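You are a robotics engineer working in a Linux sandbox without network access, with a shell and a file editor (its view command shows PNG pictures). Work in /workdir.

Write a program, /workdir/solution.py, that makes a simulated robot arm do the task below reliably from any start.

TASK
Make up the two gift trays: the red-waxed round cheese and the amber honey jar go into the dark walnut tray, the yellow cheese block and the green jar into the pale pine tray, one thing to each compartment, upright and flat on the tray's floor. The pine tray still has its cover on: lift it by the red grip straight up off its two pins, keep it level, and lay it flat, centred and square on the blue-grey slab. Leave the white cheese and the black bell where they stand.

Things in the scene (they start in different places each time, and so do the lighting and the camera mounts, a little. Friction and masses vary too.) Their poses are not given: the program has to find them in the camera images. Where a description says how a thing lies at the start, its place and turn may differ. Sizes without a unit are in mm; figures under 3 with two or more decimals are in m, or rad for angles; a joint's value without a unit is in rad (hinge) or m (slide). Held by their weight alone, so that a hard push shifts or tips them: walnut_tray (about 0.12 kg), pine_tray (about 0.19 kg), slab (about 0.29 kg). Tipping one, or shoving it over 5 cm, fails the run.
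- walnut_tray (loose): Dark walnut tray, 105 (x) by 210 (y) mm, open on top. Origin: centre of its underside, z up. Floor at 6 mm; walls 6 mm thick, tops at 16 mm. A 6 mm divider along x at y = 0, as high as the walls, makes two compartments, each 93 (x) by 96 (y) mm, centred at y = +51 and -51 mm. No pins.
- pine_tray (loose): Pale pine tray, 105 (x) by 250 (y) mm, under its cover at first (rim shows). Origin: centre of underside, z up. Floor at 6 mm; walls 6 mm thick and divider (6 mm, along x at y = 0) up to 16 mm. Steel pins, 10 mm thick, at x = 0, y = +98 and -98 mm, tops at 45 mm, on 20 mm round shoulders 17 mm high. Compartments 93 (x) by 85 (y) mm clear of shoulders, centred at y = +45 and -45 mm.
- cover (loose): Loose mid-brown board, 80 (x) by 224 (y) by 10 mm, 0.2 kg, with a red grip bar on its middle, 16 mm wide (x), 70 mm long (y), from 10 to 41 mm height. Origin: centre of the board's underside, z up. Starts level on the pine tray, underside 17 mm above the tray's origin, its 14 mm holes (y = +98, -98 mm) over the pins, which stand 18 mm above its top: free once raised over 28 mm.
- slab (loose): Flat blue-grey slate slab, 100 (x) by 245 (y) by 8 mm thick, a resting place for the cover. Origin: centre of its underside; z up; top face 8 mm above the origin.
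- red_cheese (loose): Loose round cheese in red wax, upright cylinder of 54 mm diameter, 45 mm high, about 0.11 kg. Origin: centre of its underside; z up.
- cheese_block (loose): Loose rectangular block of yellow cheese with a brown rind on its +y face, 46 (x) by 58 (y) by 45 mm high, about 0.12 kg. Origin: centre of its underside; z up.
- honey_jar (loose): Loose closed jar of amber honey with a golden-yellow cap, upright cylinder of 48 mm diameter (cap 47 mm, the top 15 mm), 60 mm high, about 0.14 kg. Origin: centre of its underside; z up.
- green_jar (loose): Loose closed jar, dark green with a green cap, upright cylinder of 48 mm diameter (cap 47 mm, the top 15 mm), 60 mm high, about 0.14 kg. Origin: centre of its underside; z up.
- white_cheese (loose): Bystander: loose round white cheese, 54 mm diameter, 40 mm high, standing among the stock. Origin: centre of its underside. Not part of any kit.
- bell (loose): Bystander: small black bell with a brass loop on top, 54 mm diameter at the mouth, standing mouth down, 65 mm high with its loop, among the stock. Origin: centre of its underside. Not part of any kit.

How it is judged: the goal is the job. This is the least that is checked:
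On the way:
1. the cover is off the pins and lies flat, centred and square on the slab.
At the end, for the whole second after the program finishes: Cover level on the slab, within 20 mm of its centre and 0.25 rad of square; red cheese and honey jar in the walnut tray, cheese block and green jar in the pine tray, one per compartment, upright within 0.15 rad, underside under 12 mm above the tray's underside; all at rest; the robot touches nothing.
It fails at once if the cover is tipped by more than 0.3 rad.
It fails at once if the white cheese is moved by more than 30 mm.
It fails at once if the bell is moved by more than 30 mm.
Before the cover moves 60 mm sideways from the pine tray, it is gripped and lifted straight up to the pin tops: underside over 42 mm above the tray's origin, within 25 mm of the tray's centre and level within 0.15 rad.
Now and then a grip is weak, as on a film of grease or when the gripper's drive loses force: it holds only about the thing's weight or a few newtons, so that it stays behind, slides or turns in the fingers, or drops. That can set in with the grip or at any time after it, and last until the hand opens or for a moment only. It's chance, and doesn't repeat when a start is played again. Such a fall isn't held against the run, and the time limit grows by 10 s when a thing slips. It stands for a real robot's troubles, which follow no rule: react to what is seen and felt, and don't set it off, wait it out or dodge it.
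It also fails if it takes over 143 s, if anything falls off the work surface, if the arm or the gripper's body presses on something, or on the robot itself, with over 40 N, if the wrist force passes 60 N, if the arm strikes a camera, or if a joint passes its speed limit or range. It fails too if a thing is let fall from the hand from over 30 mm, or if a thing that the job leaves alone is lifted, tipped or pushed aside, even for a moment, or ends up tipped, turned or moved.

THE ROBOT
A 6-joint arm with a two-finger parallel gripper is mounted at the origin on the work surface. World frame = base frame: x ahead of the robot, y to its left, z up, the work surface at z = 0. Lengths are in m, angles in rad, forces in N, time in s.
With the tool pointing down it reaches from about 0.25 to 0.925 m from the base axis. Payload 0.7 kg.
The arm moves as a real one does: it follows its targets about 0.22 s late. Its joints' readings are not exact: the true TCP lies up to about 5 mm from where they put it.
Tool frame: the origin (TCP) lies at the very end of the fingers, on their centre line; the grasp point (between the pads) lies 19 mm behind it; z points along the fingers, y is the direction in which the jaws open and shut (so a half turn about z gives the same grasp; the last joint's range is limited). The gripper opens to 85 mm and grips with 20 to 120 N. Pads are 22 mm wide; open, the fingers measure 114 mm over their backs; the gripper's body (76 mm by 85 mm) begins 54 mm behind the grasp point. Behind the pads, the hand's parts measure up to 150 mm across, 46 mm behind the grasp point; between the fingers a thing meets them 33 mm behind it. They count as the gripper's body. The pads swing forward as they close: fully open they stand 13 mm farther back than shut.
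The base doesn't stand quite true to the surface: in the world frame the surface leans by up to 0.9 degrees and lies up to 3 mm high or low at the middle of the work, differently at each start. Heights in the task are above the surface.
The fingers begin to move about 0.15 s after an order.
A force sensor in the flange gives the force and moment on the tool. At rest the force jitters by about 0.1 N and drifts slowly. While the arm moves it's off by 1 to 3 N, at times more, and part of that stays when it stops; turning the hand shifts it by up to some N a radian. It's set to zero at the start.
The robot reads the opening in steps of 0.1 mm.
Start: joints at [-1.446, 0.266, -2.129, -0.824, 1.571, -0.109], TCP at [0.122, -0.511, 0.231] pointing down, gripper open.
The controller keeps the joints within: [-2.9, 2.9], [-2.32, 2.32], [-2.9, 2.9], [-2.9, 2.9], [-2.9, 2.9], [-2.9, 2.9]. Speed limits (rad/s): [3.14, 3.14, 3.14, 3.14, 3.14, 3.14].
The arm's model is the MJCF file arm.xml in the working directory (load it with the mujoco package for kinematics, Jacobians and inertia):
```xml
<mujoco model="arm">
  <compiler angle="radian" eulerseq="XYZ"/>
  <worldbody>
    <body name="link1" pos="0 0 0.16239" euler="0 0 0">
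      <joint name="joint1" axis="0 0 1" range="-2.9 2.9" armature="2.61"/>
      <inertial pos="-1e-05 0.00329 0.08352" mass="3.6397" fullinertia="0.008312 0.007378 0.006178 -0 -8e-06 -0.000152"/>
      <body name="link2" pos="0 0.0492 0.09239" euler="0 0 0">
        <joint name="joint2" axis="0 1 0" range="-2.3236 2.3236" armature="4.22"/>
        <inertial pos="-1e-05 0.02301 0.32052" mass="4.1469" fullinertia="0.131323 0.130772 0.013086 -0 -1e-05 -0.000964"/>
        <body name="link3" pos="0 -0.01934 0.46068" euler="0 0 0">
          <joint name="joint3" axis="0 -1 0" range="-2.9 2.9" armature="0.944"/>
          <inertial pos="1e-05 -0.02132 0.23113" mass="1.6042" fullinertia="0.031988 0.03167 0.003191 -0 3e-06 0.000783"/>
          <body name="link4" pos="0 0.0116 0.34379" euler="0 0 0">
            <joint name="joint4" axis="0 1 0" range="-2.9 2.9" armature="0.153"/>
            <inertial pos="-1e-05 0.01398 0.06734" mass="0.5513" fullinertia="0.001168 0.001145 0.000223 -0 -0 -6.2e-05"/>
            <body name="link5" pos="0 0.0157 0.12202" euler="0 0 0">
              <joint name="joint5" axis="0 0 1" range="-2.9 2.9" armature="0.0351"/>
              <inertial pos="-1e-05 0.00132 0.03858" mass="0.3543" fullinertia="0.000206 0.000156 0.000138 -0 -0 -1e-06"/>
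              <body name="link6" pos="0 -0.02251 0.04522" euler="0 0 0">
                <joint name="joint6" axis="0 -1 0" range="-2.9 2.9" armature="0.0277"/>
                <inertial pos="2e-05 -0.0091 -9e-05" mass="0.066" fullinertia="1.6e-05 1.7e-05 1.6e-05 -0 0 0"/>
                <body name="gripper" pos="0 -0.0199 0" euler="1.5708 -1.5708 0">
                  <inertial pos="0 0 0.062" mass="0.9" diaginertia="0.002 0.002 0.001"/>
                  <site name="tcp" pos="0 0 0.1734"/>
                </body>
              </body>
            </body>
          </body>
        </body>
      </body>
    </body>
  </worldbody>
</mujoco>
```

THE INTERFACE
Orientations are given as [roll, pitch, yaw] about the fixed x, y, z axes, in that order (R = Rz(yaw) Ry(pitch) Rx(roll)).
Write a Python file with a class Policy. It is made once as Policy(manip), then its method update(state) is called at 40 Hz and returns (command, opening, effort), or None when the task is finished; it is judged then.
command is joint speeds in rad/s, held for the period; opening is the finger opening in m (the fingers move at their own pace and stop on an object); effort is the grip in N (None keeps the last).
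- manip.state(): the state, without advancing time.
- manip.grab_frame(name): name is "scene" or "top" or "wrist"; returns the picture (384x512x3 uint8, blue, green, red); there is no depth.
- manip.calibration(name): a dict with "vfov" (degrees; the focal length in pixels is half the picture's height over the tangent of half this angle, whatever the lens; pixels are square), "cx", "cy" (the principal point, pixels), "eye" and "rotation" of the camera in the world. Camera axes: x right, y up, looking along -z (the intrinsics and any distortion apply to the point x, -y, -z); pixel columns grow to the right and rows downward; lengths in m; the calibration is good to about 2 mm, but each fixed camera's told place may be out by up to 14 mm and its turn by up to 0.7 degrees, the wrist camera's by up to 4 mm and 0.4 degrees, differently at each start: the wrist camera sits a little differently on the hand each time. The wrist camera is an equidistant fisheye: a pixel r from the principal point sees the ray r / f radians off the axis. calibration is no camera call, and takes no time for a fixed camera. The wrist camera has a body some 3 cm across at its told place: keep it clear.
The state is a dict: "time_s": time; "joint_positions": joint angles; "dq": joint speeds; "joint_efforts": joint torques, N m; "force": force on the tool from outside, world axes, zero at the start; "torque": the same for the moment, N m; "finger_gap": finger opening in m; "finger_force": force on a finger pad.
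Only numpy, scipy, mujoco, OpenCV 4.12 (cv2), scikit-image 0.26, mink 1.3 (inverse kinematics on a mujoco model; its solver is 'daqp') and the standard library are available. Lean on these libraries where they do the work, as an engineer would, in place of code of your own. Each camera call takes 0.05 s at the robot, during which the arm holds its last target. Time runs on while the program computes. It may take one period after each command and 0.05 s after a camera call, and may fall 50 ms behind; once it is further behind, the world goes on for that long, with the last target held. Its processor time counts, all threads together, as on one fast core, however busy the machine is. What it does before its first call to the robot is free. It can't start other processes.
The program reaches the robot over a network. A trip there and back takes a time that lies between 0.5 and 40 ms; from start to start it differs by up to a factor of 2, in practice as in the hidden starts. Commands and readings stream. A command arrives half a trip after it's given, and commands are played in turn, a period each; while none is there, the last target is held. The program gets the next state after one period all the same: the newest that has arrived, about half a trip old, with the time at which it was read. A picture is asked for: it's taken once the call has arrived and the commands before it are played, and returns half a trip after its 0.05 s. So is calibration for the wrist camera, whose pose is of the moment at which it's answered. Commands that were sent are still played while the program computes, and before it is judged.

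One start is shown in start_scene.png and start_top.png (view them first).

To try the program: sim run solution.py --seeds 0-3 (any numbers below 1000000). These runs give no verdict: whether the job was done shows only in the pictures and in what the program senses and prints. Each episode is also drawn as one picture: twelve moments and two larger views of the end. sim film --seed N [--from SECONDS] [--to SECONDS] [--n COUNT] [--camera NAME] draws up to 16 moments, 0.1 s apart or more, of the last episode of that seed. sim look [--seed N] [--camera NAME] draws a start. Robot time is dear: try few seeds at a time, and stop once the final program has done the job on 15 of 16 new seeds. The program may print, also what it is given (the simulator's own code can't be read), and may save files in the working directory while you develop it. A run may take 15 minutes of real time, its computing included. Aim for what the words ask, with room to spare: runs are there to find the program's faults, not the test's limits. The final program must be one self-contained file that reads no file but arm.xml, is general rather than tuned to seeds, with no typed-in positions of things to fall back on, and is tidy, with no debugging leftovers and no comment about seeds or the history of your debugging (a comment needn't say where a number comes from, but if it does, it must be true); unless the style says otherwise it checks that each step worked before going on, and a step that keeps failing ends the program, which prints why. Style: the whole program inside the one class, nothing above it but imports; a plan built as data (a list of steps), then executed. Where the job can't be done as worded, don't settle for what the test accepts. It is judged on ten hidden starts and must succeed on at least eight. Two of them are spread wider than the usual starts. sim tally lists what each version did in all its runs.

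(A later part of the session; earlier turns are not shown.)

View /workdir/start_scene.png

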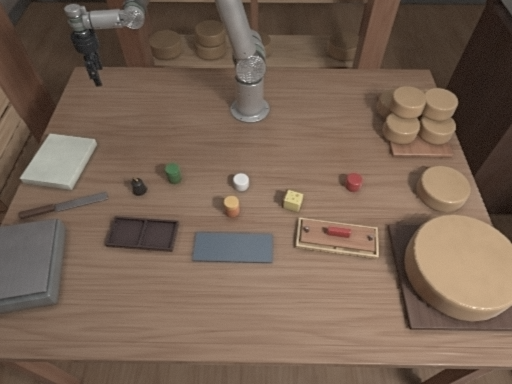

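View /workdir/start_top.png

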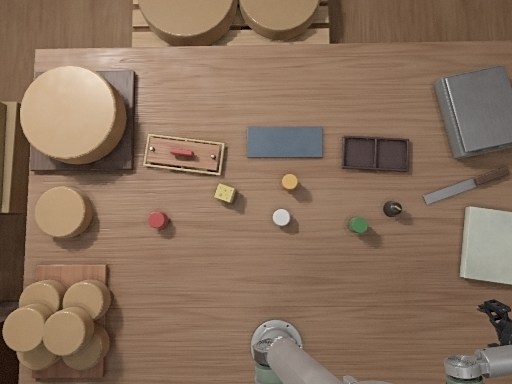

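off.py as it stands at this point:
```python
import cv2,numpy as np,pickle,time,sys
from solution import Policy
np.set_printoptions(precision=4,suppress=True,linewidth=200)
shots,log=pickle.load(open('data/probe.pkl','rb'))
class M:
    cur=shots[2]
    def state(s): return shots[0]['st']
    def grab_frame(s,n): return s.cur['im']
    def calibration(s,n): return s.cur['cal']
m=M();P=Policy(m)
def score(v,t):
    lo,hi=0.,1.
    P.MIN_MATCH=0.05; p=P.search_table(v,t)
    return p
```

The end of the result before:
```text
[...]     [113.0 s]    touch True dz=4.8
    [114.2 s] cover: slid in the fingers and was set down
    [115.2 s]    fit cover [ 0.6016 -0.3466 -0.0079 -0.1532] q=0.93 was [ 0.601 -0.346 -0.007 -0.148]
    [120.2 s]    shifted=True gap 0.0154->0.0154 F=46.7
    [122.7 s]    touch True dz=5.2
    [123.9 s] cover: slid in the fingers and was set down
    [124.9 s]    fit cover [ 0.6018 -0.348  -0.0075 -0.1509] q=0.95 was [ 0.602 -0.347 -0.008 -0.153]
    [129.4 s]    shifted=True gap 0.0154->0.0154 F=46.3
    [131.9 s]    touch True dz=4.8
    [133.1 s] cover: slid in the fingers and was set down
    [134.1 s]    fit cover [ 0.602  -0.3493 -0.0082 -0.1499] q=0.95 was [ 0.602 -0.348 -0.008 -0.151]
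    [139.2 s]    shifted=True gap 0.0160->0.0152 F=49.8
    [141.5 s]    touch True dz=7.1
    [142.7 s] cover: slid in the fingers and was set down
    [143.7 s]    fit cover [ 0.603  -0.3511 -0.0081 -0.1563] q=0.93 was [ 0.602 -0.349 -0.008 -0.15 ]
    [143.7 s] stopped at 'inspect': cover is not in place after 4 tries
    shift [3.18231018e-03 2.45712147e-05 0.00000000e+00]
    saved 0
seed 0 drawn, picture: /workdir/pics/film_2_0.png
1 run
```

```bash
cd /workdir; cat > v.py <<'E'
from off import *
n=sys.argv[1]; shots,log=pickle.load(open(f'data/run{n}.pkl','rb'))
t0,t1=(float(sys.argv[2]),float(sys.argv[3])) if len(sys.argv)>2 else (0,999)
A=[];B=[]
for s in shots:
    if s['name']!='wrist' or not t0<=s['st']['time_s']<=t1: continue
    m.cur=s;P.eye_shift=s['shift'];P.joints=s['q'];v=P.take_view('wrist')
    if s['fits']:
        nm,g,r=s['fits'][0];t=P.things[nm];px=P.project(v,P.to_world(r[0],P.silhouette(v,t,r[0])))
        c=px.mean(0);k=380/(np.ptp(px,axis=0).max()+30)
        im=cv2.warpAffine(s['im'],np.array([[k,0,192-k*c[0]],[0,k,192-k*c[1]]]),(384,384),flags=cv2.INTER_CUBIC)
        for p in (px-c)*k+192: cv2.circle(im,tuple(p.round().astype(int)),1,(255,255,0),-1)
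        cv2.putText(im,f"{s['st']['time_s']:.1f}",(5,20),0,.6,(255,255,255),2);A.append(im)
    else:
        im=s['im'][:,64:448].copy();cv2.putText(im,f"{s['st']['time_s']:.1f}",(5,20),0,.6,(255,255,255),2);B.append(im)
for L,f in((A,'m.png'),(B,'m2.png')):
    L=L[:25]
    if not L: continue
    L+= [L[0]*0]*(-len(L)%5); cv2.imwrite(f,np.vstack([np.hstack(L[i:i+5]) for i in range(0,len(L),5)]))
E
python3 v.py 0 0 111
```

View /workdir/m.png

View /workdir/m2.png

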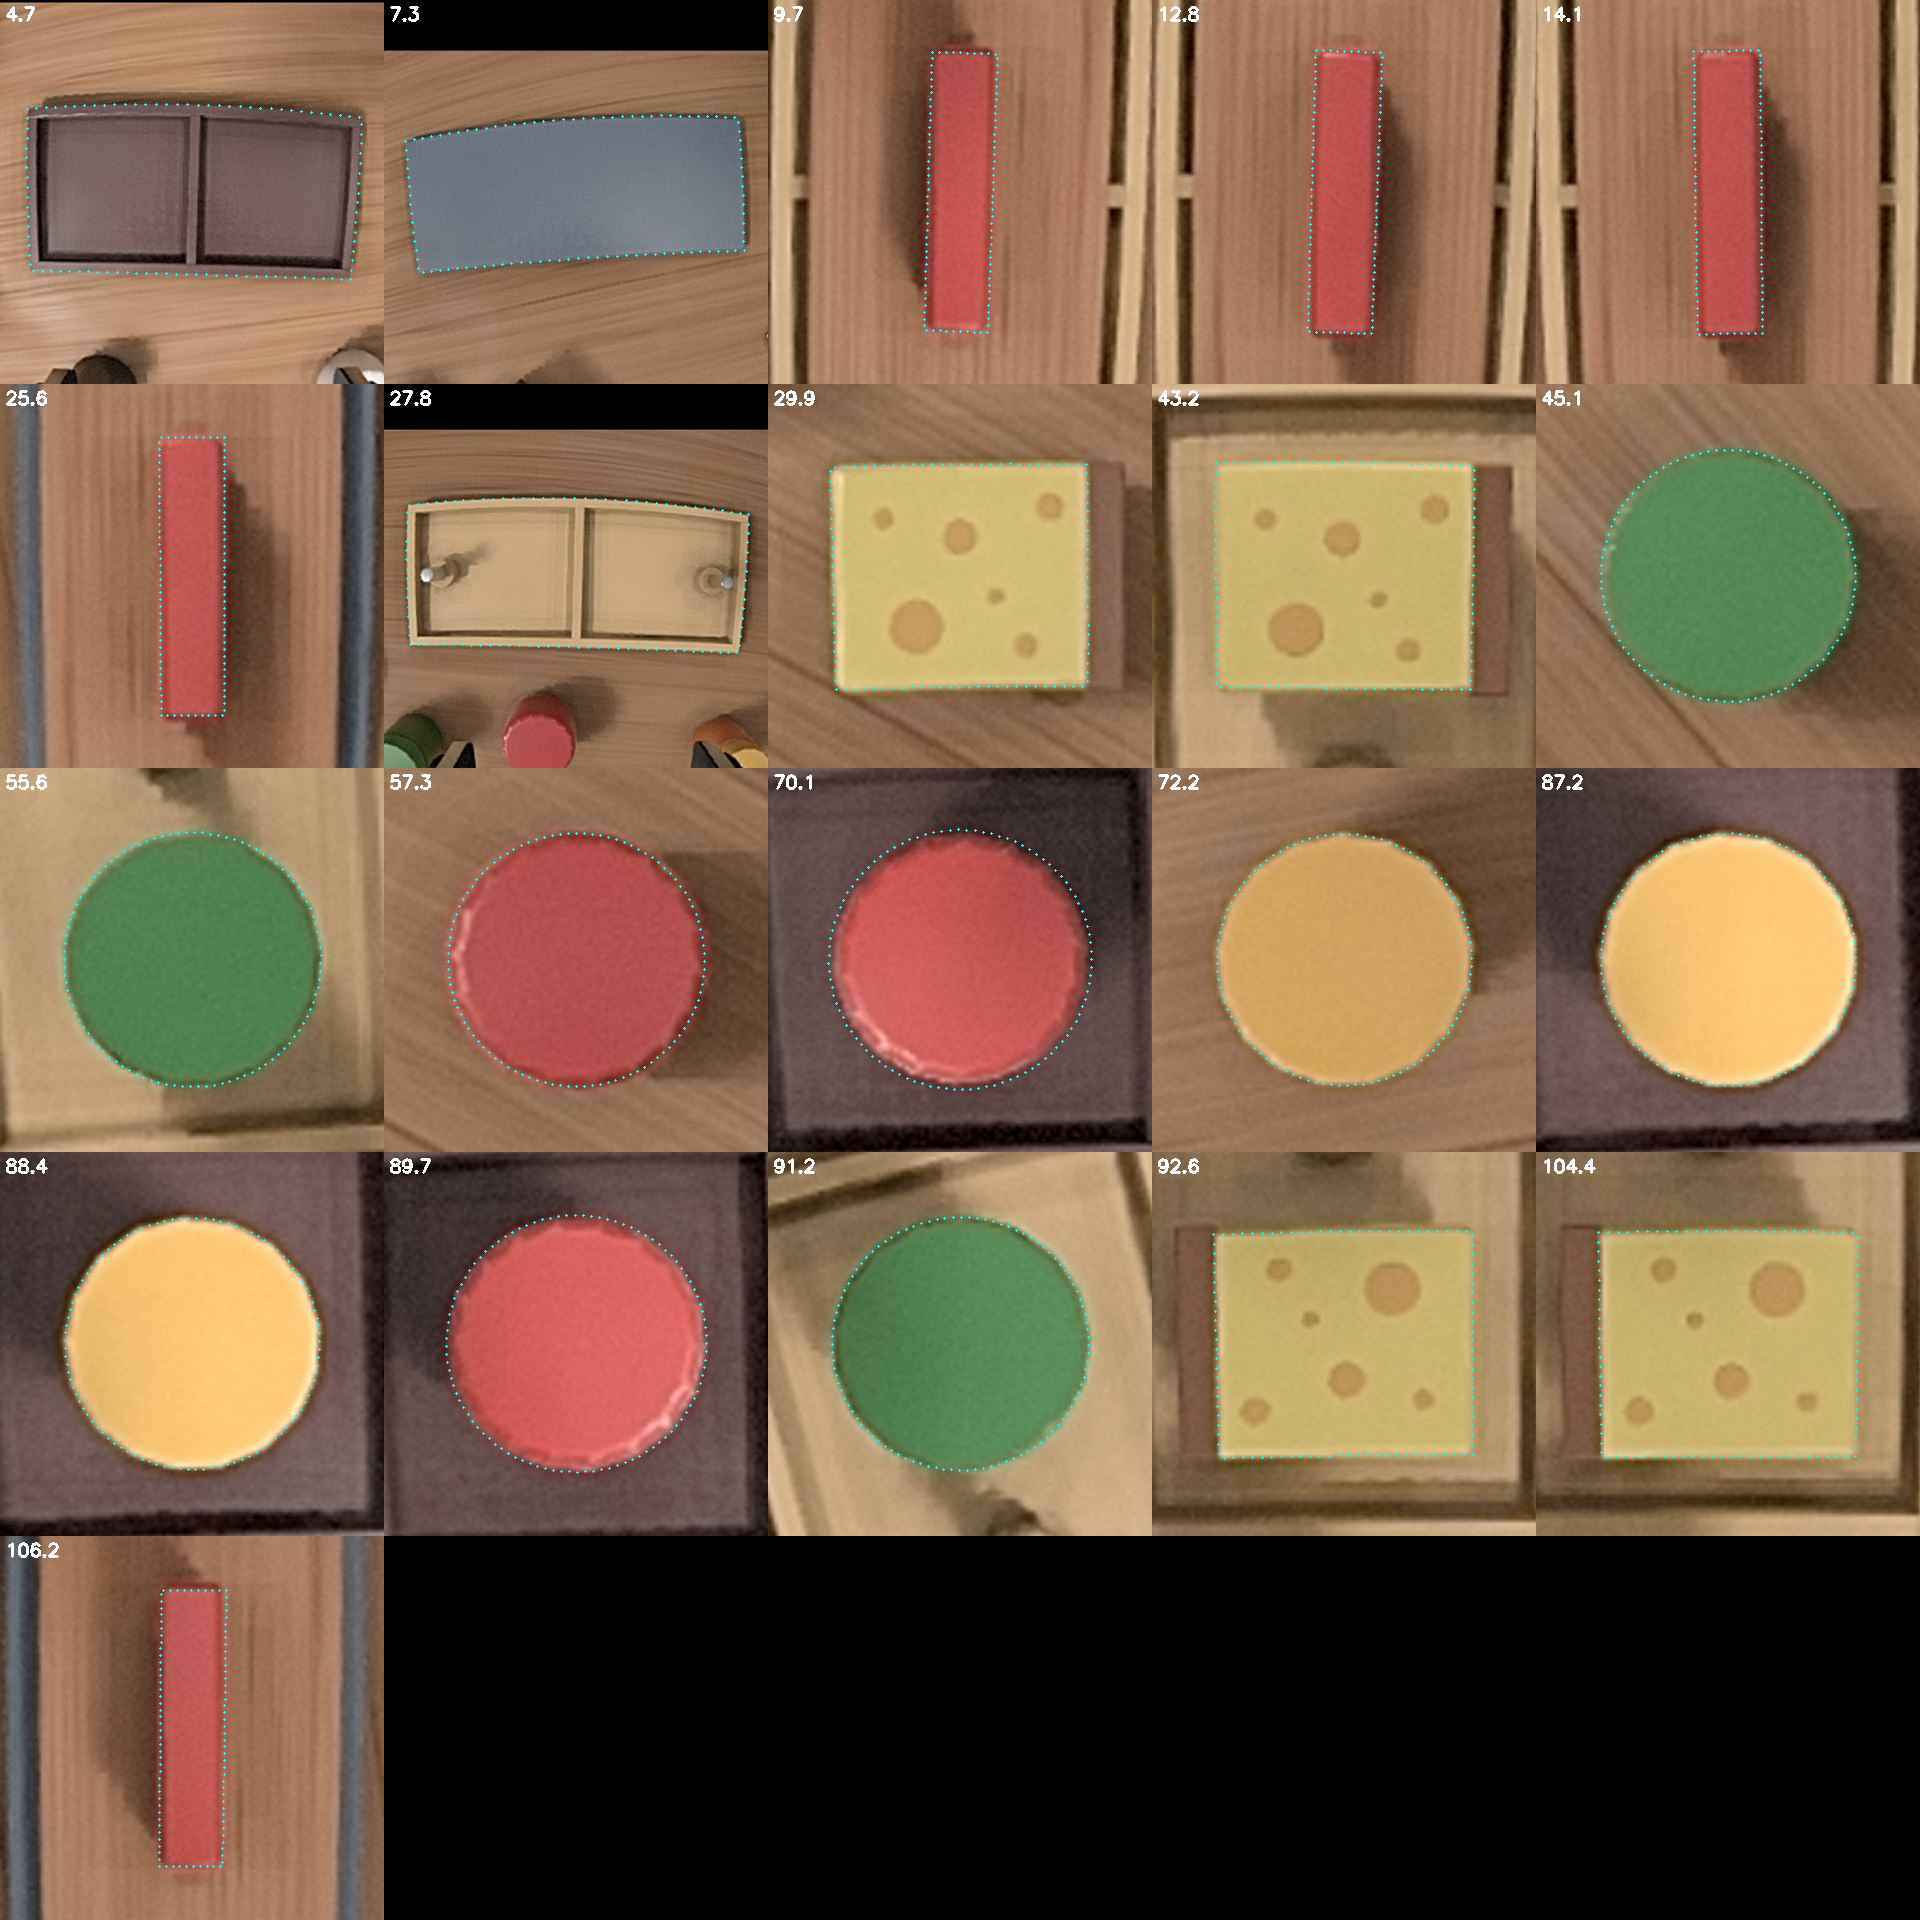

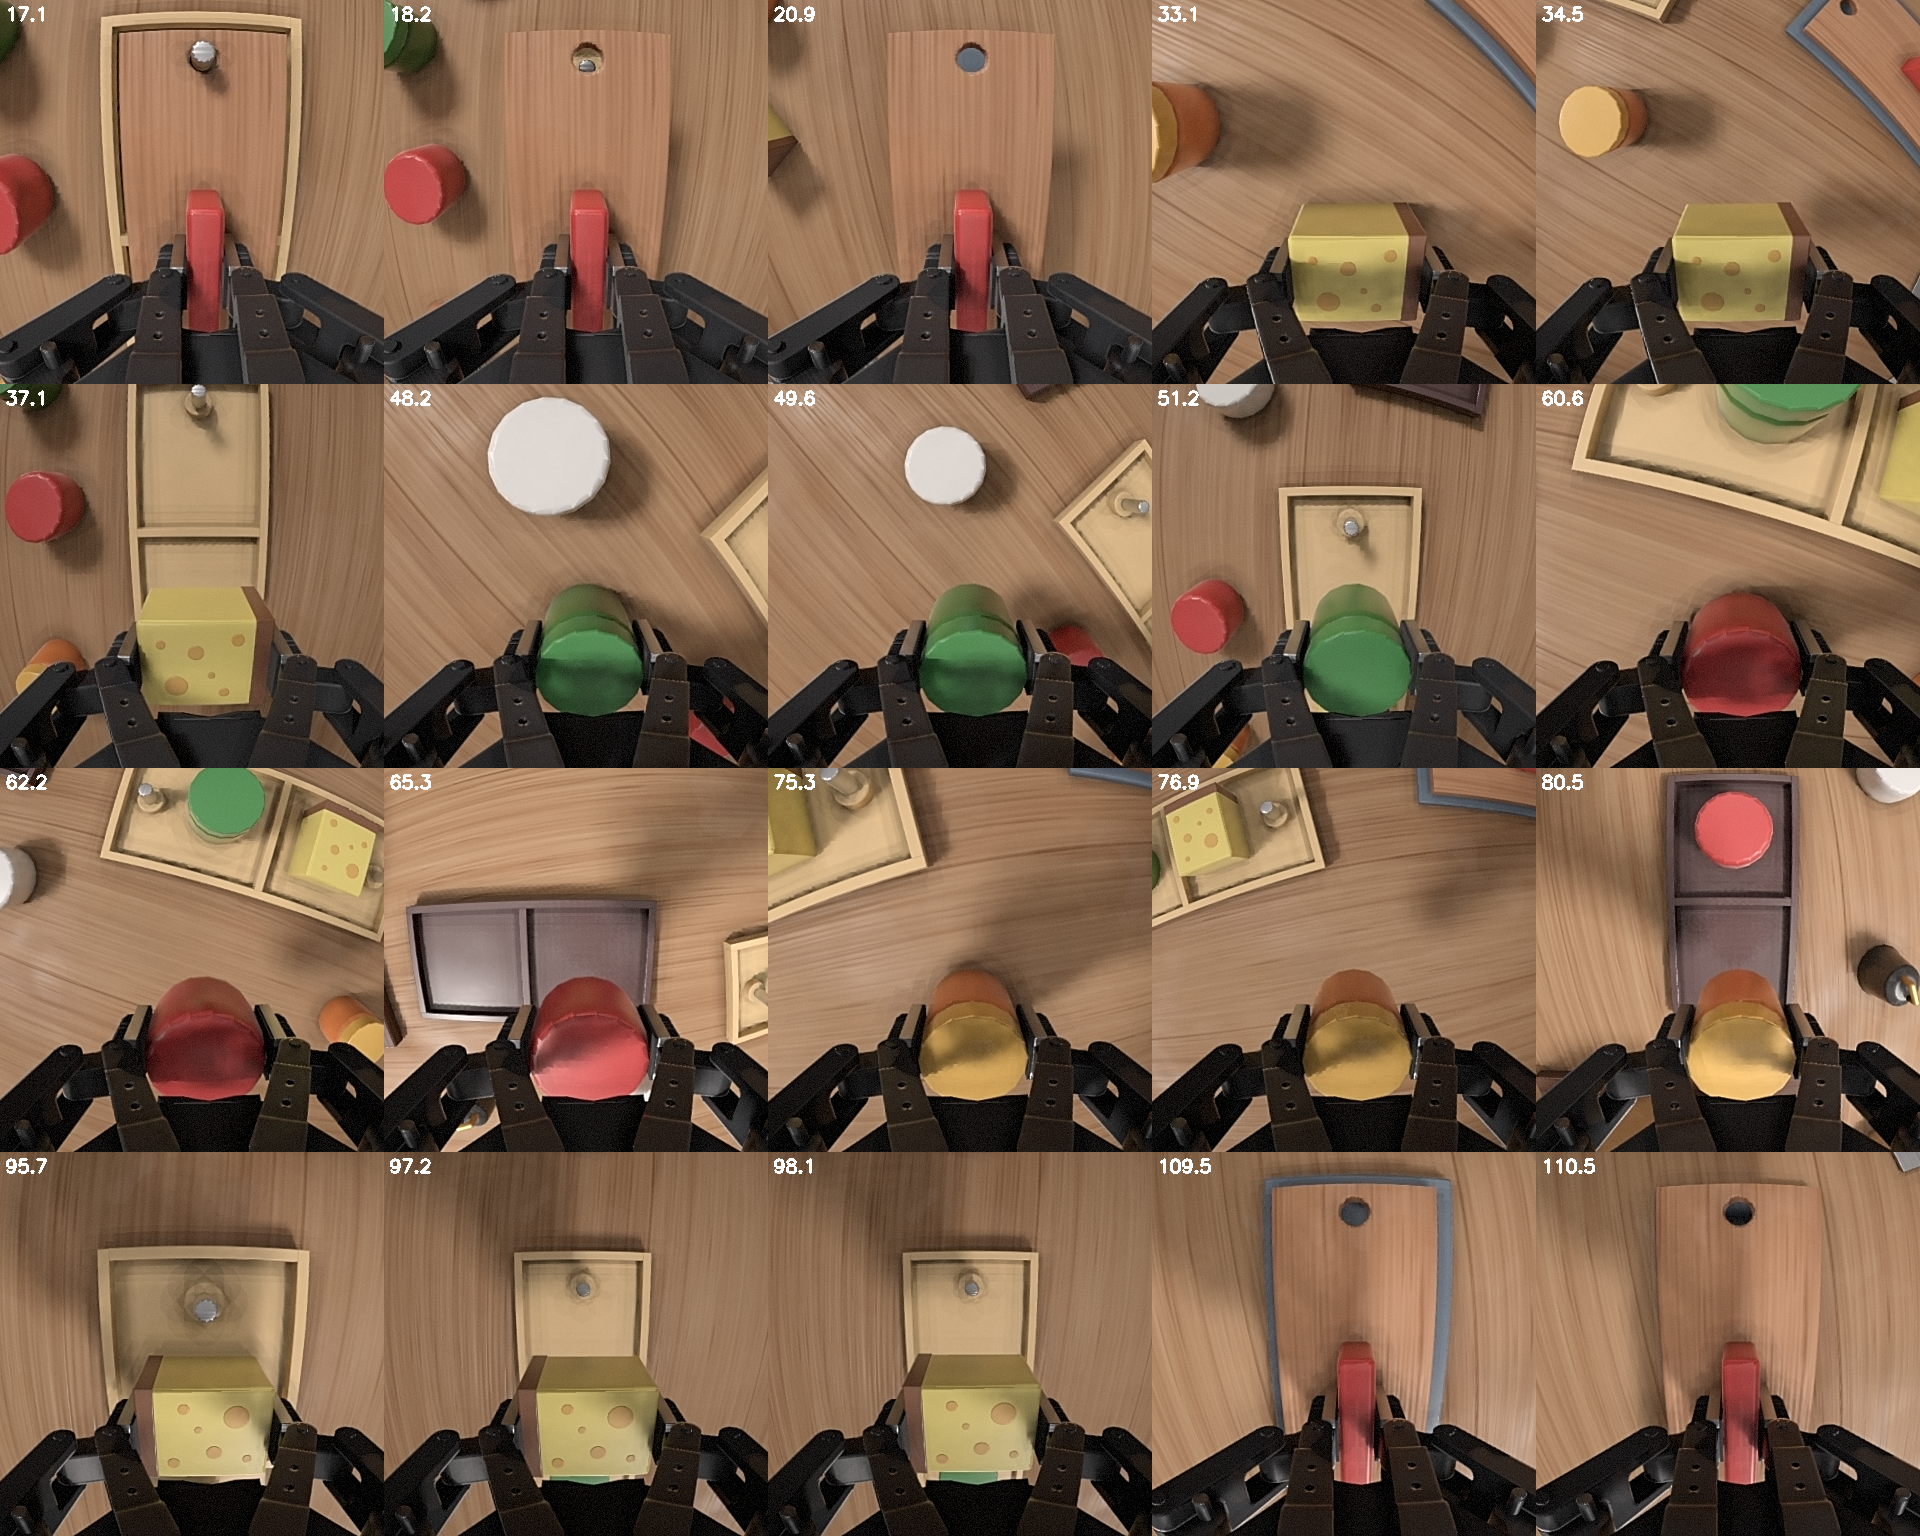

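```bash
cd /workdir; cat > t3.py <<'E'
from off import *
shots,log=pickle.load(open('data/run0.pkl','rb'))
last=None;ref=None
for s in shots:
    if s['name']!='wrist': continue
    if s['fits']: last=s['fits'][0];ref=None;continue
    m.cur=s;P.eye_shift=s['shift'];P.joints=s['q'];v=P.take_view('wrist');t=P.things[last[0]];h=P.tcp()
    if ref is None: g=np.r_[h[:2],h[2]-t.hold,last[2][0][3]]
    else: g=np.r_[P.to_world(h,ref[:3]),h[3]+ref[3]]
    p,q=P.fit_outline(v,t,g); pts=P.silhouette(v,t,g)
    d=np.linalg.norm(P.project(v,P.to_world(p,pts))-P.project(v,P.to_world(g,pts)),axis=1).mean()
    loc=np.r_[P.to_local(h,p[:3]),p[3]-h[3]]
    print(round(s['st']['time_s'],1),t.name,loc,round(q,2),round(d,1))
    if ref is None: ref=loc
import matplotlib
E
python3 t3.py; cat > f.py <<'E'
from off import *
shots,log=pickle.load(open(f'data/run{sys.argv[1]}.pkl','rb'))
k=int(sys.argv[4]) if len(sys.argv)>4 else 2
for st,q,o in log[::k]:
    if float(sys.argv[2])<st['time_s']<float(sys.argv[3]): print(f"{st['time_s']:.2f} cmd z {P.tcp(q)[2]:.4f}",P.tcp(st['joint_positions']),np.round(st['force'],1),f"open {o:.3f} gap {st['finger_gap']:.4f} F {st['finger_force']:.1f}")
E
python3 f.py 0 47 55; python3 -c "
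import pickle,numpy as np
shots,log=pickle.load(open('data/run0.pkl','rb'))
print([(round(s['time_s'],1),round(s['force'][2])) for s,q,o in log[::3] if abs(s['force'][2])>7])"
```

```text
17.1 cover [-0.0038 -0.0015 -0.018  -1.5774] 0.84 8.1
18.2 cover [-0.0036 -0.0009 -0.019  -1.5758] 0.81 1.8
20.9 cover [-0.0027 -0.0018 -0.0178 -1.5739] 0.79 1.8
33.1 cheese_block [-0.0024  0.0019 -0.0156  0.0005] 0.7 6.0
34.5 cheese_block [-0.0027  0.0032 -0.0167 -0.0044] 0.83 2.6
37.1 cheese_block [-0.0023  0.0029 -0.0157  0.0028] 0.94 1.9
48.2 green_jar [-0.0003 -0.0013 -0.0203 -1.526 ] 0.74 23.4
49.6 green_jar [-0.0019 -0.0005 -0.0223 -1.0303] 0.65 21.4
51.2 green_jar [-0.0012 -0.0009 -0.021  -1.4869] 0.68 1.8
60.6 red_cheese [-0.0044 -0.002  -0.0113 -0.3632] 0.3 13.9
62.2 red_cheese [-0.0069 -0.0014 -0.0134 -0.8591] 0.31 24.1
65.3 red_cheese [-0.0067 -0.0008 -0.012  -0.2317] 0.37 6.8
75.3 honey_jar [-0.0012 -0.0009 -0.0201  0.3467] 0.44 14.2
76.9 honey_jar [-0.0029 -0.0006 -0.0225 -0.6418] 0.57 41.9
80.5 honey_jar [-0.0028 -0.0012 -0.0204 -0.1503] 0.74 21.4
95.7 cheese_block [-0.0021 -0.0039 -0.0126 -0.0007] 0.5 10.8
97.2 cheese_block [-0.0031 -0.0045 -0.0144  0.0101] 0.46 1.4
98.1 cheese_block [-0.0016 -0.0041 -0.0156  0.0008] 0.57 4.0
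109.5 cover [-0.002   0.0024 -0.0141  1.5754] 0.71 9.5
110.5 cover [-0.0034 -0.0006 -0.0187  1.5706] 0.76 6.7
119.2 cover [-0.0007  0.0026 -0.0125  1.5783] 0.67 9.1
120.2 cover [-0.0019 -0.0006 -0.0172  1.5723] 0.78 7.4
128.4 cover [-0.0007  0.0025 -0.0127  1.5754] 0.7 8.8
129.4 cover [-0.002  -0.0006 -0.0173  1.5735] 0.69 7.0
138.2 cover [-0.0004  0.0028 -0.0123  1.5736] 0.71 9.2
139.2 cover [-0.0007 -0.0006 -0.0165  1.573 ] 0.72 8.3
47.01 cmd z 0.0348 [0.4302 0.1231 0.0678 0.8726] [ -9.6 -10.7  -0.7] open 0.074 gap 0.0740 F 0.0
47.06 cmd z 0.0293 [0.4301 0.1231 0.062  0.8726] [ -9.3 -11.   -0.6] open 0.074 gap 0.0740 F 0.0
47.11 cmd z 0.0253 [0.4301 0.1231 0.0562 0.8726] [ -9.3 -11.    0.2] open 0.074 gap 0.0740 F 0.0
47.16 cmd z 0.0235 [0.4301 0.1231 0.0503 0.8726] [ -8.2 -11.3   0.5] open 0.074 gap 0.0740 F 0.0
47.21 cmd z 0.0231 [0.43   0.1231 0.0445 0.8727] [ -8.5 -10.5  -1.6] open 0.074 gap 0.0740 F 0.0
47.26 cmd z 0.0231 [0.4299 0.1231 0.0389 0.8727] [ -8.4 -10.4   0.1] open 0.074 gap 0.0740 F 0.0
47.31 cmd z 0.0231 [0.4296 0.123  0.0338 0.8726] [ -7.8 -10.5  -0.2] open 0.074 gap 0.0740 F 0.0
47.36 cmd z 0.0231 [0.4292 0.1229 0.0299 0.8726] [ -8.  -10.8  -0.7] open 0.074 gap 0.0740 F 0.0
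47.41 cmd z 0.0231 [0.4285 0.1228 0.0273 0.8726] [ -8.3 -10.6  -0.5] open 0.074 gap 0.0740 F 0.0
47.46 cmd z 0.0231 [0.4279 0.1227 0.0257 0.8726] [ -8.9 -10.8  -0.3] open 0.074 gap 0.0740 F 0.0
47.51 cmd z 0.0231 [0.4275 0.1227 0.0249 0.8726] [ -8.4 -11.3  -0.4] open 0.074 gap 0.0740 F 0.0
47.56 cmd z 0.0231 [0.4274 0.1227 0.0246 0.8726] [ -8.4 -10.7  -0.9] open 0.074 gap 0.0740 F 0.0
47.61 cmd z 0.0231 [0.4272 0.1227 0.0244 0.8726] [ -8.7 -10.8  -0.9] open 0.074 gap 0.0740 F 0.0
47.66 cmd z 0.0231 [0.4271 0.1226 0.0242 0.8726] [ -8.7 -11.1  -0.3] open 0.000 gap 0.0740 F 0.0
47.71 cmd z 0.0231 [0.427  0.1226 0.0242 0.8725] [ -8.9 -11.   -0.1] open 0.000 gap 0.0740 F 0.0
47.76 cmd z 0.0231 [0.4268 0.1226 0.024  0.8726] [ -8.8 -10.9  -0.2] open 0.000 gap 0.0740 F 0.0
47.81 cmd z 0.0231 [0.4267 0.1226 0.0239 0.8725] [ -8.4 -11.4  -0.1] open 0.000 gap 0.0740 F 0.0
47.86 cmd z 0.0231 [0.4266 0.1225 0.0239 0.8725] [ -8.1 -10.7  -0.2] open 0.000 gap 0.0726 F 0.0
47.91 cmd z 0.0231 [0.4266 0.1225 0.0238 0.8725] [ -8.  -10.7  -0.2] open 0.000 gap 0.0660 F 0.0
47.96 cmd z 0.0231 [0.4265 0.1225 0.0237 0.8725] [ -7.9 -10.5  -0. ] open 0.000 gap 0.0586 F 0.0
48.01 cmd z 0.0231 [0.4265 0.1225 0.0237 0.8726] [ -8.2 -10.7  -0.4] open 0.000 gap 0.0513 F 0.0
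48.06 cmd z 0.0231 [0.4269 0.1227 0.024  0.8727] [ -8.6 -10.7   7.8] open 0.000 gap 0.0464 F 46.7
48.11 cmd z 0.0231 [0.4269 0.1227 0.0241 0.8727] [ -8.5 -11.1   2.7] open 0.000 gap 0.0464 F 46.0
48.16 cmd z 0.0231 [0.4269 0.1227 0.0241 0.8726] [ -9.  -11.3   3.5] open 0.000 gap 0.0464 F 46.0
48.33 cmd z 0.0235 [0.4269 0.1227 0.0241 0.8726] [ -8.8 -11.3   3.6] open 0.000 gap 0.0464 F 46.0
48.38 cmd z 0.0253 [0.4269 0.1226 0.0241 0.8726] [ -9.1 -11.2   3.4] open 0.000 gap 0.0464 F 46.0
48.43 cmd z 0.0293 [0.4269 0.1227 0.0241 0.8726] [ -9.  -11.2   3.3] open 0.000 gap 0.0464 F 46.0
48.48 cmd z 0.0348 [0.4269 0.1226 0.0241 0.8726] [ -8.3 -11.    4.5] open 0.000 gap 0.0464 F 46.1
48.53 cmd z 0.0406 [0.4269 0.1226 0.024  0.8726] [ -7.  -11.3   8.2] open 0.000 gap 0.0464 F 46.5
48.58 cmd z 0.0464 [0.4265 0.1226 0.024  0.8726] [ -7.2 -10.4   5.8] open 0.000 gap 0.0464 F 46.3
48.63 cmd z 0.0522 [0.4249 0.1223 0.0243 0.8725] [ -8.  -11.8  -3. ] open 0.000 gap 0.0464 F 46.3
48.68 cmd z 0.0581 [0.4237 0.1222 0.0265 0.8726] [ -8.2 -10.7  -2.8] open 0.000 gap 0.0464 F 46.3
48.73 cmd z 0.0639 [0.4239 0.1222 0.031  0.8725] [ -8.2 -11.4  -2.8] open 0.000 gap 0.0464 F 46.3
48.78 cmd z 0.0697 [0.4243 0.1223 0.0363 0.8726] [ -9.  -10.6  -3.3] open 0.000 gap 0.0464 F 46.3
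48.83 cmd z 0.0755 [0.4244 0.1223 0.0418 0.8726] [ -8.7 -11.2  -1.8] open 0.000 gap 0.0464 F 46.3
48.88 cmd z 0.0813 [0.4242 0.1223 0.0474 0.8726] [ -8.6 -11.4  -2.6] open 0.000 gap 0.0464 F 46.3
48.93 cmd z 0.0868 [0.4239 0.1222 0.0529 0.8726] [ -7.8 -11.4  -2.5] open 0.000 gap 0.0464 F 46.3
48.98 cmd z 0.0909 [0.4233 0.1221 0.0584 0.8726] [ -8.  -11.6  -1.1] open 0.000 gap 0.0464 F 46.3
49.03 cmd z 0.0927 [0.4224 0.122  0.0639 0.8726] [ -7.3 -11.5  -1.4] open 0.000 gap 0.0464 F 46.3
49.08 cmd z 0.0930 [0.4215 0.1219 0.0693 0.8726] [ -9.  -12.3  -1.4] open 0.000 gap 0.0464 F 46.3
49.13 cmd z 0.0930 [0.4213 0.1218 0.0747 0.8727] [-9.4 -9.8 -1.3] open 0.000 gap 0.0464 F 46.3
49.18 cmd z 0.0930 [0.4215 0.1219 0.0797 0.8726] [ -9.2 -10.7  -1.2] open 0.000 gap 0.0464 F 46.3
49.23 cmd z 0.0930 [0.4218 0.1219 0.0836 0.8725] [-9.4 -9.6 -1.6] open 0.000 gap 0.0464 F 46.3
49.28 cmd z 0.0930 [0.4224 0.122  0.0866 0.8726] [ -8.6 -10.8  -1.6] open 0.000 gap 0.0464 F 46.3
49.33 cmd z 0.0930 [0.4232 0.1221 0.0886 0.8726] [-7.9 -9.9 -0.9] open 0.000 gap 0.0464 F 46.3
49.38 cmd z 0.0930 [0.4238 0.1222 0.09   0.8726] [ -8.1 -10.6  -1.9] open 0.000 gap 0.0464 F 46.3
49.43 cmd z 0.0930 [0.4243 0.1223 0.0908 0.8726] [ -9.  -11.   -1.8] open 0.000 gap 0.0464 F 46.3
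49.48 cmd z 0.0930 [0.4246 0.1223 0.0914 0.8726] [ -8.6 -10.8  -1.9] open 0.000 gap 0.0464 F 46.3
49.53 cmd z 0.0930 [0.4249 0.1224 0.0918 0.8726] [ -9.  -10.9  -2.1] open 0.000 gap 0.0464 F 46.3
49.71 cmd z 0.0930 [0.4256 0.1225 0.0927 0.8726] [ -8.4 -10.8  -2.3] open 0.000 gap 0.0464 F 46.3
49.76 cmd z 0.0930 [0.4257 0.1225 0.0928 0.8726] [ -8.7 -10.8  -1.8] open 0.000 gap 0.0464 F 46.3
49.81 cmd z 0.0930 [0.4258 0.1225 0.0929 0.8726] [ -8.4 -11.   -2. ] open 0.000 gap 0.0464 F 46.3
49.86 cmd z 0.0930 [0.4259 0.1225 0.093  0.8726] [ -8.5 -11.   -2. ] open 0.000 gap 0.0464 F 46.3
49.91 cmd z 0.0930 [0.4261 0.1225 0.0931 0.8725] [ -8.4 -11.2  -2. ] open 0.000 gap 0.0464 F 46.3
49.96 cmd z 0.0930 [0.4268 0.1226 0.0931 0.8755] [ -9.4 -10.6  -2.1] open 0.000 gap 0.0464 F 46.3
50.01 cmd z 0.0930 [0.429  0.123  0.0934 0.8867] [ -9.  -10.1  -2.4] open 0.000 gap 0.0464 F 46.3
50.06 cmd z 0.0930 [0.4333 0.1236 0.0941 0.9075] [ -9.1 -10.2  -2.2] open 0.000 gap 0.0464 F 46.3
50.11 cmd z 0.0930 [0.4397 0.1242 0.0953 0.9398] [-8.7 -9.8 -1.3] open 0.000 gap 0.0464 F 46.3
50.16 cmd z 0.0930 [0.4479 0.1232 0.0962 0.9799] [-9.5 -9.9 -2.3] open 0.000 gap 0.0464 F 46.3
50.21 cmd z 0.0930 [0.4569 0.1202 0.0966 1.0255] [ -8.7 -10.   -1.3] open 0.000 gap 0.0464 F 46.3
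50.26 cmd z 0.0930 [0.466  0.1154 0.0968 1.0746] [ -7.6 -11.   -2.6] open 0.000 gap 0.0464 F 46.3
50.31 cmd z 0.0930 [0.475  0.1091 0.0969 1.1256] [ -7.2 -12.8  -3. ] open 0.000 gap 0.0464 F 46.3
50.36 cmd z 0.0930 [0.4838 0.1017 0.0969 1.1779] [ -7.2 -12.8  -2.7] open 0.000 gap 0.0464 F 46.3
50.41 cmd z 0.0930 [0.4924 0.0937 0.0969 1.231 ] [ -6.4 -13.1  -2.4] open 0.000 gap 0.0464 F 46.3
50.46 cmd z 0.0930 [0.5011 0.0853 0.097  1.2849] [ -7.8 -11.7  -2.4] open 0.000 gap 0.0464 F 46.3
50.51 cmd z 0.0930 [0.51   0.077  0.097  1.3396] [ -7.5 -13.2  -3.9] open 0.000 gap 0.0464 F 46.3
50.56 cmd z 0.0930 [0.5194 0.0693 0.0971 1.3949] [ -6.1 -13.5  -2.6] open 0.000 gap 0.0464 F 46.3
50.61 cmd z 0.0930 [0.5293 0.0627 0.0972 1.4494] [ -7.  -12.3  -1.6] open 0.000 gap 0.0464 F 46.3
50.66 cmd z 0.0930 [0.5394 0.0576 0.0973 1.5   ] [ -5.8 -12.9  -2.3] open 0.000 gap 0.0464 F 46.3
50.71 cmd z 0.0930 [0.5486 0.0541 0.0974 1.5437] [ -4.4 -13.8  -1.3] open 0.000 gap 0.0464 F 46.3
50.76 cmd z 0.0930 [0.5562 0.0519 0.0975 1.5782] [ -4.2 -14.6  -2.3] open 0.000 gap 0.0464 F 46.3
50.81 cmd z 0.0930 [0.5616 0.0506 0.0975 1.6035] [ -4.7 -13.3  -1.4] open 0.000 gap 0.0464 F 46.3
50.86 cmd z 0.0930 [0.5652 0.0499 0.0975 1.621 ] [ -5.  -13.4  -1.5] open 0.000 gap 0.0464 F 46.3
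50.91 cmd z 0.0930 [0.5674 0.0494 0.0973 1.6328] [ -5.1 -14.7  -1.3] open 0.000 gap 0.0464 F 46.3
50.96 cmd z 0.0930 [0.5687 0.0488 0.097  1.6401] [ -4.6 -14.8  -1.5] open 0.000 gap 0.0464 F 46.3
51.01 cmd z 0.0930 [0.5693 0.0481 0.0964 1.6442] [ -4.1 -14.2  -1.6] open 0.000 gap 0.0464 F 46.3
51.06 cmd z 0.0930 [0.5697 0.0473 0.0957 1.6463] [ -5.  -15.   -2.1] open 0.000 gap 0.0464 F 46.3
51.11 cmd z 0.0930 [0.5699 0.0467 0.0952 1.6472] [ -4.9 -15.1  -2.5] open 0.000 gap 0.0464 F 46.3
51.16 cmd z 0.0930 [0.5701 0.0461 0.0947 1.6476] [ -4.9 -14.7  -2.2] open 0.000 gap 0.0464 F 46.3
51.21 cmd z 0.0930 [0.5702 0.0457 0.0944 1.6477] [ -4.4 -14.6  -1.5] open 0.000 gap 0.0464 F 46.3
51.38 cmd z 0.0927 [0.5703 0.0448 0.0937 1.6472] [ -3.9 -13.8  -2. ] open 0.000 gap 0.0464 F 46.3
51.42 cmd z 0.0909 [0.5703 0.0447 0.0936 1.6472] [ -4.4 -14.   -2.1] open 0.000 gap 0.0464 F 46.3
51.48 cmd z 0.0869 [0.5703 0.0446 0.0936 1.6472] [ -4.1 -13.8  -2. ] open 0.000 gap 0.0464 F 46.3
51.52 cmd z 0.0814 [0.5703 0.0445 0.0935 1.647 ] [ -4.1 -13.7  -1.4] open 0.000 gap 0.0464 F 46.3
51.58 cmd z 0.0756 [0.5702 0.0445 0.0931 1.647 ] [ -3.8 -13.7  -1.4] open 0.000 gap 0.0464 F 46.3
51.62 cmd z 0.0698 [0.57   0.0445 0.0918 1.6471] [ -4.6 -14.4  -1.1] open 0.000 gap 0.0464 F 46.3
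51.67 cmd z 0.0640 [0.5706 0.0444 0.0899 1.647 ] [ -4.8 -14.7  -1.5] open 0.000 gap 0.0464 F 46.3
51.73 cmd z 0.0583 [0.5715 0.0444 0.0871 1.647 ] [ -4.3 -15.1  -0.9] open 0.000 gap 0.0464 F 46.3
51.77 cmd z 0.0525 [0.5723 0.0444 0.0832 1.647 ] [ -4.3 -14.9  -1.7] open 0.000 gap 0.0464 F 46.3
51.83 cmd z 0.0467 [0.573  0.0443 0.0785 1.647 ] [ -3.7 -14.9  -1.3] open 0.000 gap 0.0464 F 46.3
51.88 cmd z 0.0418 [0.5731 0.0443 0.0731 1.647 ] [ -5.1 -14.7  -1.3] open 0.000 gap 0.0464 F 46.3
51.92 cmd z 0.0389 [0.5726 0.0443 0.0672 1.6471] [ -5.3 -14.2  -2.5] open 0.000 gap 0.0464 F 46.3
51.98 cmd z 0.0380 [0.572  0.0444 0.0612 1.647 ] [ -5.  -14.9  -1.8] open 0.000 gap 0.0464 F 46.3
52.02 cmd z 0.0380 [0.5715 0.0444 0.0554 1.647 ] [ -4.5 -14.6  -2.3] open 0.000 gap 0.0464 F 46.3
52.08 cmd z 0.0380 [0.5711 0.0444 0.05   1.647 ] [ -4.4 -14.   -2.8] open 0.000 gap 0.0464 F 46.3
52.12 cmd z 0.0380 [0.5707 0.0444 0.0455 1.647 ] [ -4.6 -14.5  -2.2] open 0.000 gap 0.0464 F 46.3
52.17 cmd z 0.0380 [0.5704 0.0444 0.0424 1.647 ] [ -4.  -14.   -2.8] open 0.000 gap 0.0464 F 46.3
52.23 cmd z 0.0380 [0.5703 0.0444 0.0406 1.6471] [ -4.  -13.9  -2.8] open 0.000 gap 0.0464 F 46.3
52.27 cmd z 0.0380 [0.5703 0.0444 0.0397 1.6471] [ -4.4 -14.7  -2.6] open 0.000 gap 0.0464 F 46.3
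52.33 cmd z 0.0380 [0.5705 0.0444 0.0393 1.647 ] [ -4.4 -15.   -2.3] open 0.000 gap 0.0464 F 46.3
52.38 cmd z 0.0380 [0.5706 0.0444 0.0391 1.6471] [ -4.2 -15.2  -2.3] open 0.000 gap 0.0464 F 46.3
52.42 cmd z 0.0380 [0.5707 0.0444 0.0391 1.6471] [ -4.8 -15.2  -2.1] open 0.000 gap 0.0464 F 46.3
52.48 cmd z 0.0379 [0.5707 0.0444 0.039  1.647 ] [ -4.5 -15.1  -1.8] open 0.000 gap 0.0464 F 46.3
52.52 cmd z 0.0374 [0.5707 0.0444 0.039  1.6471] [ -4.6 -15.2  -1.9] open 0.000 gap 0.0464 F 46.3
52.58 cmd z 0.0368 [0.5707 0.0444 0.0389 1.647 ] [ -4.4 -15.1  -1.9] open 0.000 gap 0.0464 F 46.3
52.62 cmd z 0.0361 [0.5707 0.0444 0.0388 1.6471] [ -4.3 -15.1  -2.1] open 0.000 gap 0.0464 F 46.3
52.67 cmd z 0.0354 [0.5706 0.0444 0.0386 1.647 ] [ -3.7 -15.3  -2.6] open 0.000 gap 0.0464 F 46.3
52.73 cmd z 0.0347 [0.5706 0.0444 0.0384 1.6471] [ -4.2 -14.8  -2.6] open 0.000 gap 0.0464 F 46.3
52.77 cmd z 0.0340 [0.5706 0.0444 0.038  1.6471] [ -3.6 -14.5  -2.2] open 0.000 gap 0.0464 F 46.3
52.83 cmd z 0.0333 [0.5706 0.0444 0.0374 1.647 ] [ -3.5 -15.   -1.9] open 0.000 gap 0.0464 F 46.3
52.88 cmd z 0.0327 [0.5706 0.0444 0.0368 1.6471] [ -4.1 -14.1  -1.4] open 0.000 gap 0.0464 F 46.3
52.92 cmd z 0.0320 [0.5705 0.0444 0.0361 1.647 ] [ -4.  -15.1  -1.4] open 0.000 gap 0.0464 F 46.3
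52.98 cmd z 0.0313 [0.5705 0.0444 0.0354 1.647 ] [ -4.2 -14.7  -1.2] open 0.000 gap 0.0464 F 46.3
53.02 cmd z 0.0306 [0.5705 0.0444 0.0347 1.647 ] [ -4.2 -14.6  -1.5] open 0.000 gap 0.0464 F 46.3
53.08 cmd z 0.0299 [0.5704 0.0444 0.034  1.647 ] [ -4.7 -14.2  -1.2] open 0.000 gap 0.0464 F 46.3
53.12 cmd z 0.0292 [0.5704 0.0444 0.0333 1.6471] [ -4.7 -14.3  -1.1] open 0.000 gap 0.0464 F 46.3
53.17 cmd z 0.0285 [0.5704 0.0444 0.0326 1.647 ] [ -3.9 -14.7  -0.7] open 0.000 gap 0.0464 F 46.3
53.23 cmd z 0.0279 [0.5704 0.0444 0.0319 1.647 ] [ -3.5 -14.8  -1.1] open 0.000 gap 0.0464 F 46.3
53.27 cmd z 0.0272 [0.5704 0.0444 0.0313 1.647 ] [ -3.8 -15.   -1.1] open 0.000 gap 0.0464 F 46.3
53.33 cmd z 0.0265 [0.5703 0.0443 0.0306 1.647 ] [ -4.1 -14.5  -1.3] open 0.000 gap 0.0464 F 46.3
53.38 cmd z 0.0261 [0.5703 0.0444 0.0299 1.6471] [ -4.7 -14.   -2. ] open 0.000 gap 0.0464 F 46.3
53.42 cmd z 0.0260 [0.5703 0.0444 0.0292 1.6471] [ -4.7 -13.9  -1.4] open 0.000 gap 0.0464 F 46.3
53.48 cmd z 0.0290 [0.5707 0.0443 0.029  1.647 ] [ -6.5 -14.2   5. ] open 0.066 gap 0.0464 F 46.8
53.52 cmd z 0.0290 [0.5711 0.0443 0.0289 1.647 ] [ -6. -15.   9.] open 0.066 gap 0.0464 F 47.1
53.58 cmd z 0.0290 [0.5714 0.0443 0.0289 1.647 ] [ -5.9 -14.7   9. ] open 0.066 gap 0.0464 F 47.2
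53.62 cmd z 0.0290 [0.5714 0.0443 0.0289 1.6471] [ -5.7 -14.9   8.2] open 0.066 gap 0.0464 F 47.2
53.67 cmd z 0.0290 [0.5713 0.0443 0.0288 1.647 ] [ -3.8 -14.8  -2. ] open 0.066 gap 0.0479 F 6.2
53.73 cmd z 0.0290 [0.5712 0.0444 0.0287 1.6471] [ -5.  -15.2  -1.1] open 0.066 gap 0.0547 F 0.0
53.77 cmd z 0.0290 [0.5711 0.0443 0.0287 1.6471] [ -5.  -14.9  -0.4] open 0.066 gap 0.0620 F 0.0
53.83 cmd z 0.0290 [0.5708 0.0443 0.0284 1.647 ] [ -5.  -15.4  -0.6] open 0.066 gap 0.0662 F 0.0
53.88 cmd z 0.0290 [0.5707 0.0443 0.0283 1.6471] [ -4.9 -15.2  -0.1] open 0.066 gap 0.0664 F 0.0
53.92 cmd z 0.0290 [0.5706 0.0443 0.0283 1.6471] [ -4.1 -15.2   0.1] open 0.066 gap 0.0664 F 0.0
53.98 cmd z 0.0290 [0.5704 0.0444 0.0281 1.6471] [ -4.2 -15.5  -0.3] open 0.066 gap 0.0664 F 0.0
54.02 cmd z 0.0293 [0.5703 0.0444 0.028  1.647 ] [ -4.5 -15.   -0.1] open 0.066 gap 0.0664 F 0.0
54.08 cmd z 0.0312 [0.5702 0.0444 0.028  1.6471] [ -4.3 -14.9   0.2] open 0.066 gap 0.0664 F 0.0
54.12 cmd z 0.0362 [0.5702 0.0443 0.028  1.647 ] [ -4.1 -15.1   0.4] open 0.066 gap 0.0664 F 0.0
54.17 cmd z 0.0445 [0.5701 0.0443 0.0279 1.6471] [ -4.1 -14.7   0.5] open 0.066 gap 0.0664 F 0.0
54.23 cmd z 0.0553 [0.5699 0.0444 0.0279 1.6471] [ -4.2 -14.9  -0.1] open 0.066 gap 0.0664 F 0.0
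54.27 cmd z 0.0668 [0.5696 0.0443 0.0288 1.647 ] [ -3.8 -14.9  -0.3] open 0.066 gap 0.0664 F 0.0
54.33 cmd z 0.0776 [0.5693 0.0443 0.0315 1.647 ] [ -4.8 -14.2  -1.8] open 0.066 gap 0.0664 F 0.0
54.38 cmd z 0.0860 [0.5692 0.0444 0.0365 1.647 ] [ -3.5 -13.7  -2.2] open 0.066 gap 0.0664 F 0.0
54.42 cmd z 0.0909 [0.569  0.0444 0.0437 1.647 ] [ -3.1 -14.   -0.8] open 0.066 gap 0.0664 F 0.0
54.48 cmd z 0.0928 [0.5687 0.0444 0.0523 1.6471] [ -4.9 -15.   -1.2] open 0.066 gap 0.0664 F 0.0
54.52 cmd z 0.0931 [0.5683 0.0444 0.0613 1.647 ] [ -5.4 -14.   -1.5] open 0.066 gap 0.0664 F 0.0
54.58 cmd z 0.0931 [0.5683 0.0444 0.0702 1.647 ] [ -3.9 -15.3   0.7] open 0.085 gap 0.0664 F 0.0
54.62 cmd z 0.0932 [0.5687 0.0444 0.0779 1.6471] [ -4.  -15.7   1.3] open 0.085 gap 0.0664 F 0.0
54.67 cmd z 0.0938 [0.5691 0.0444 0.0836 1.647 ] [ -5.  -14.    1.2] open 0.085 gap 0.0664 F 0.0
54.73 cmd z 0.0956 [0.5694 0.0444 0.0874 1.647 ] [ -5.2 -13.9   0.5] open 0.085 gap 0.0664 F 0.0
54.77 cmd z 0.0994 [0.5696 0.0444 0.0896 1.6471] [ -4.6 -14.6   0.4] open 0.085 gap 0.0677 F 0.0
54.83 cmd z 0.1055 [0.5697 0.0443 0.0908 1.647 ] [ -4.5 -14.8  -0.2] open 0.085 gap 0.0744 F 0.0
54.88 cmd z 0.1137 [0.5697 0.044  0.0918 1.6464] [ -4.7 -13.9  -0.5] open 0.085 gap 0.0809 F 0.0
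54.92 cmd z 0.1230 [0.5698 0.0426 0.0932 1.6453] [ -4.9 -13.4  -1.4] open 0.085 gap 0.0849 F 0.0
54.98 cmd z 0.1318 [0.5699 0.0396 0.0955 1.6424] [ -5.  -13.5  -1.1] open 0.085 gap 0.0850 F 0.0
[(33.5, 10), (48.0, 7), (48.5, 8), (53.6, 9), (53.6, 8), (108.7, 8), (108.8, 8), (108.9, 8), (109.0, 8), (109.0, 9), (109.1, 9), (109.2, 8), (109.2, 24), (109.3, 15), (109.4, 26), (109.5, 28), (109.7, 27), (109.8, 27), (109.8, 27), (109.9, 21), (117.7, 9), (117.8, 11), (117.9, 11), (117.9, 12), (118.0, 12), (118.1, 12), (118.2, 12), (118.2, 12), (118.3, 12), (118.4, 12), (118.5, 12), (118.5, 12), (118.6, 12), (118.7, 12), (118.8, 12), (118.8, 12), (118.9, 23), (119.0, 25), (119.1, 29), (119.1, 26), (119.3, 27), (119.4, 26), (119.5, 27), (119.6, 27), (119.6, 13), (122.8, 7), (127.4, 7), (127.5, 8), (127.6, 9), (127.7, 8), (127.8, 9), (127.8, 9), (127.9, 9), (128.0, 9), (128.1, 9), (128.1, 25), (128.2, 27), (128.3, 29), (128.3, 27), (128.6, 27), (128.6, 27), (128.7, 27), (128.8, 22), (136.6, 12), (136.7, 11), (136.8, 13), (136.9, 13), (136.9, 13), (137.0, 13), (137.1, 13), (137.2, 13), (137.2, 13), (137.3, 13), (137.4, 13), (137.5, 13), (137.5, 13), (137.6, 13), (137.7, 13), (137.8, 13), (137.8, 25), (137.9, 27), (138.0, 26), (138.1, 24), (138.1, 18), (138.2, 17), (138.4, 17), (138.5, 17), (138.6, 17), (138.6, 17), (141.6, 7)]
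Traceback (most recent call last):
  File "/workdir/t3.py", line 15, in <module>
    import matplotlib
ModuleNotFoundError: No module named 'matplotlib'
```

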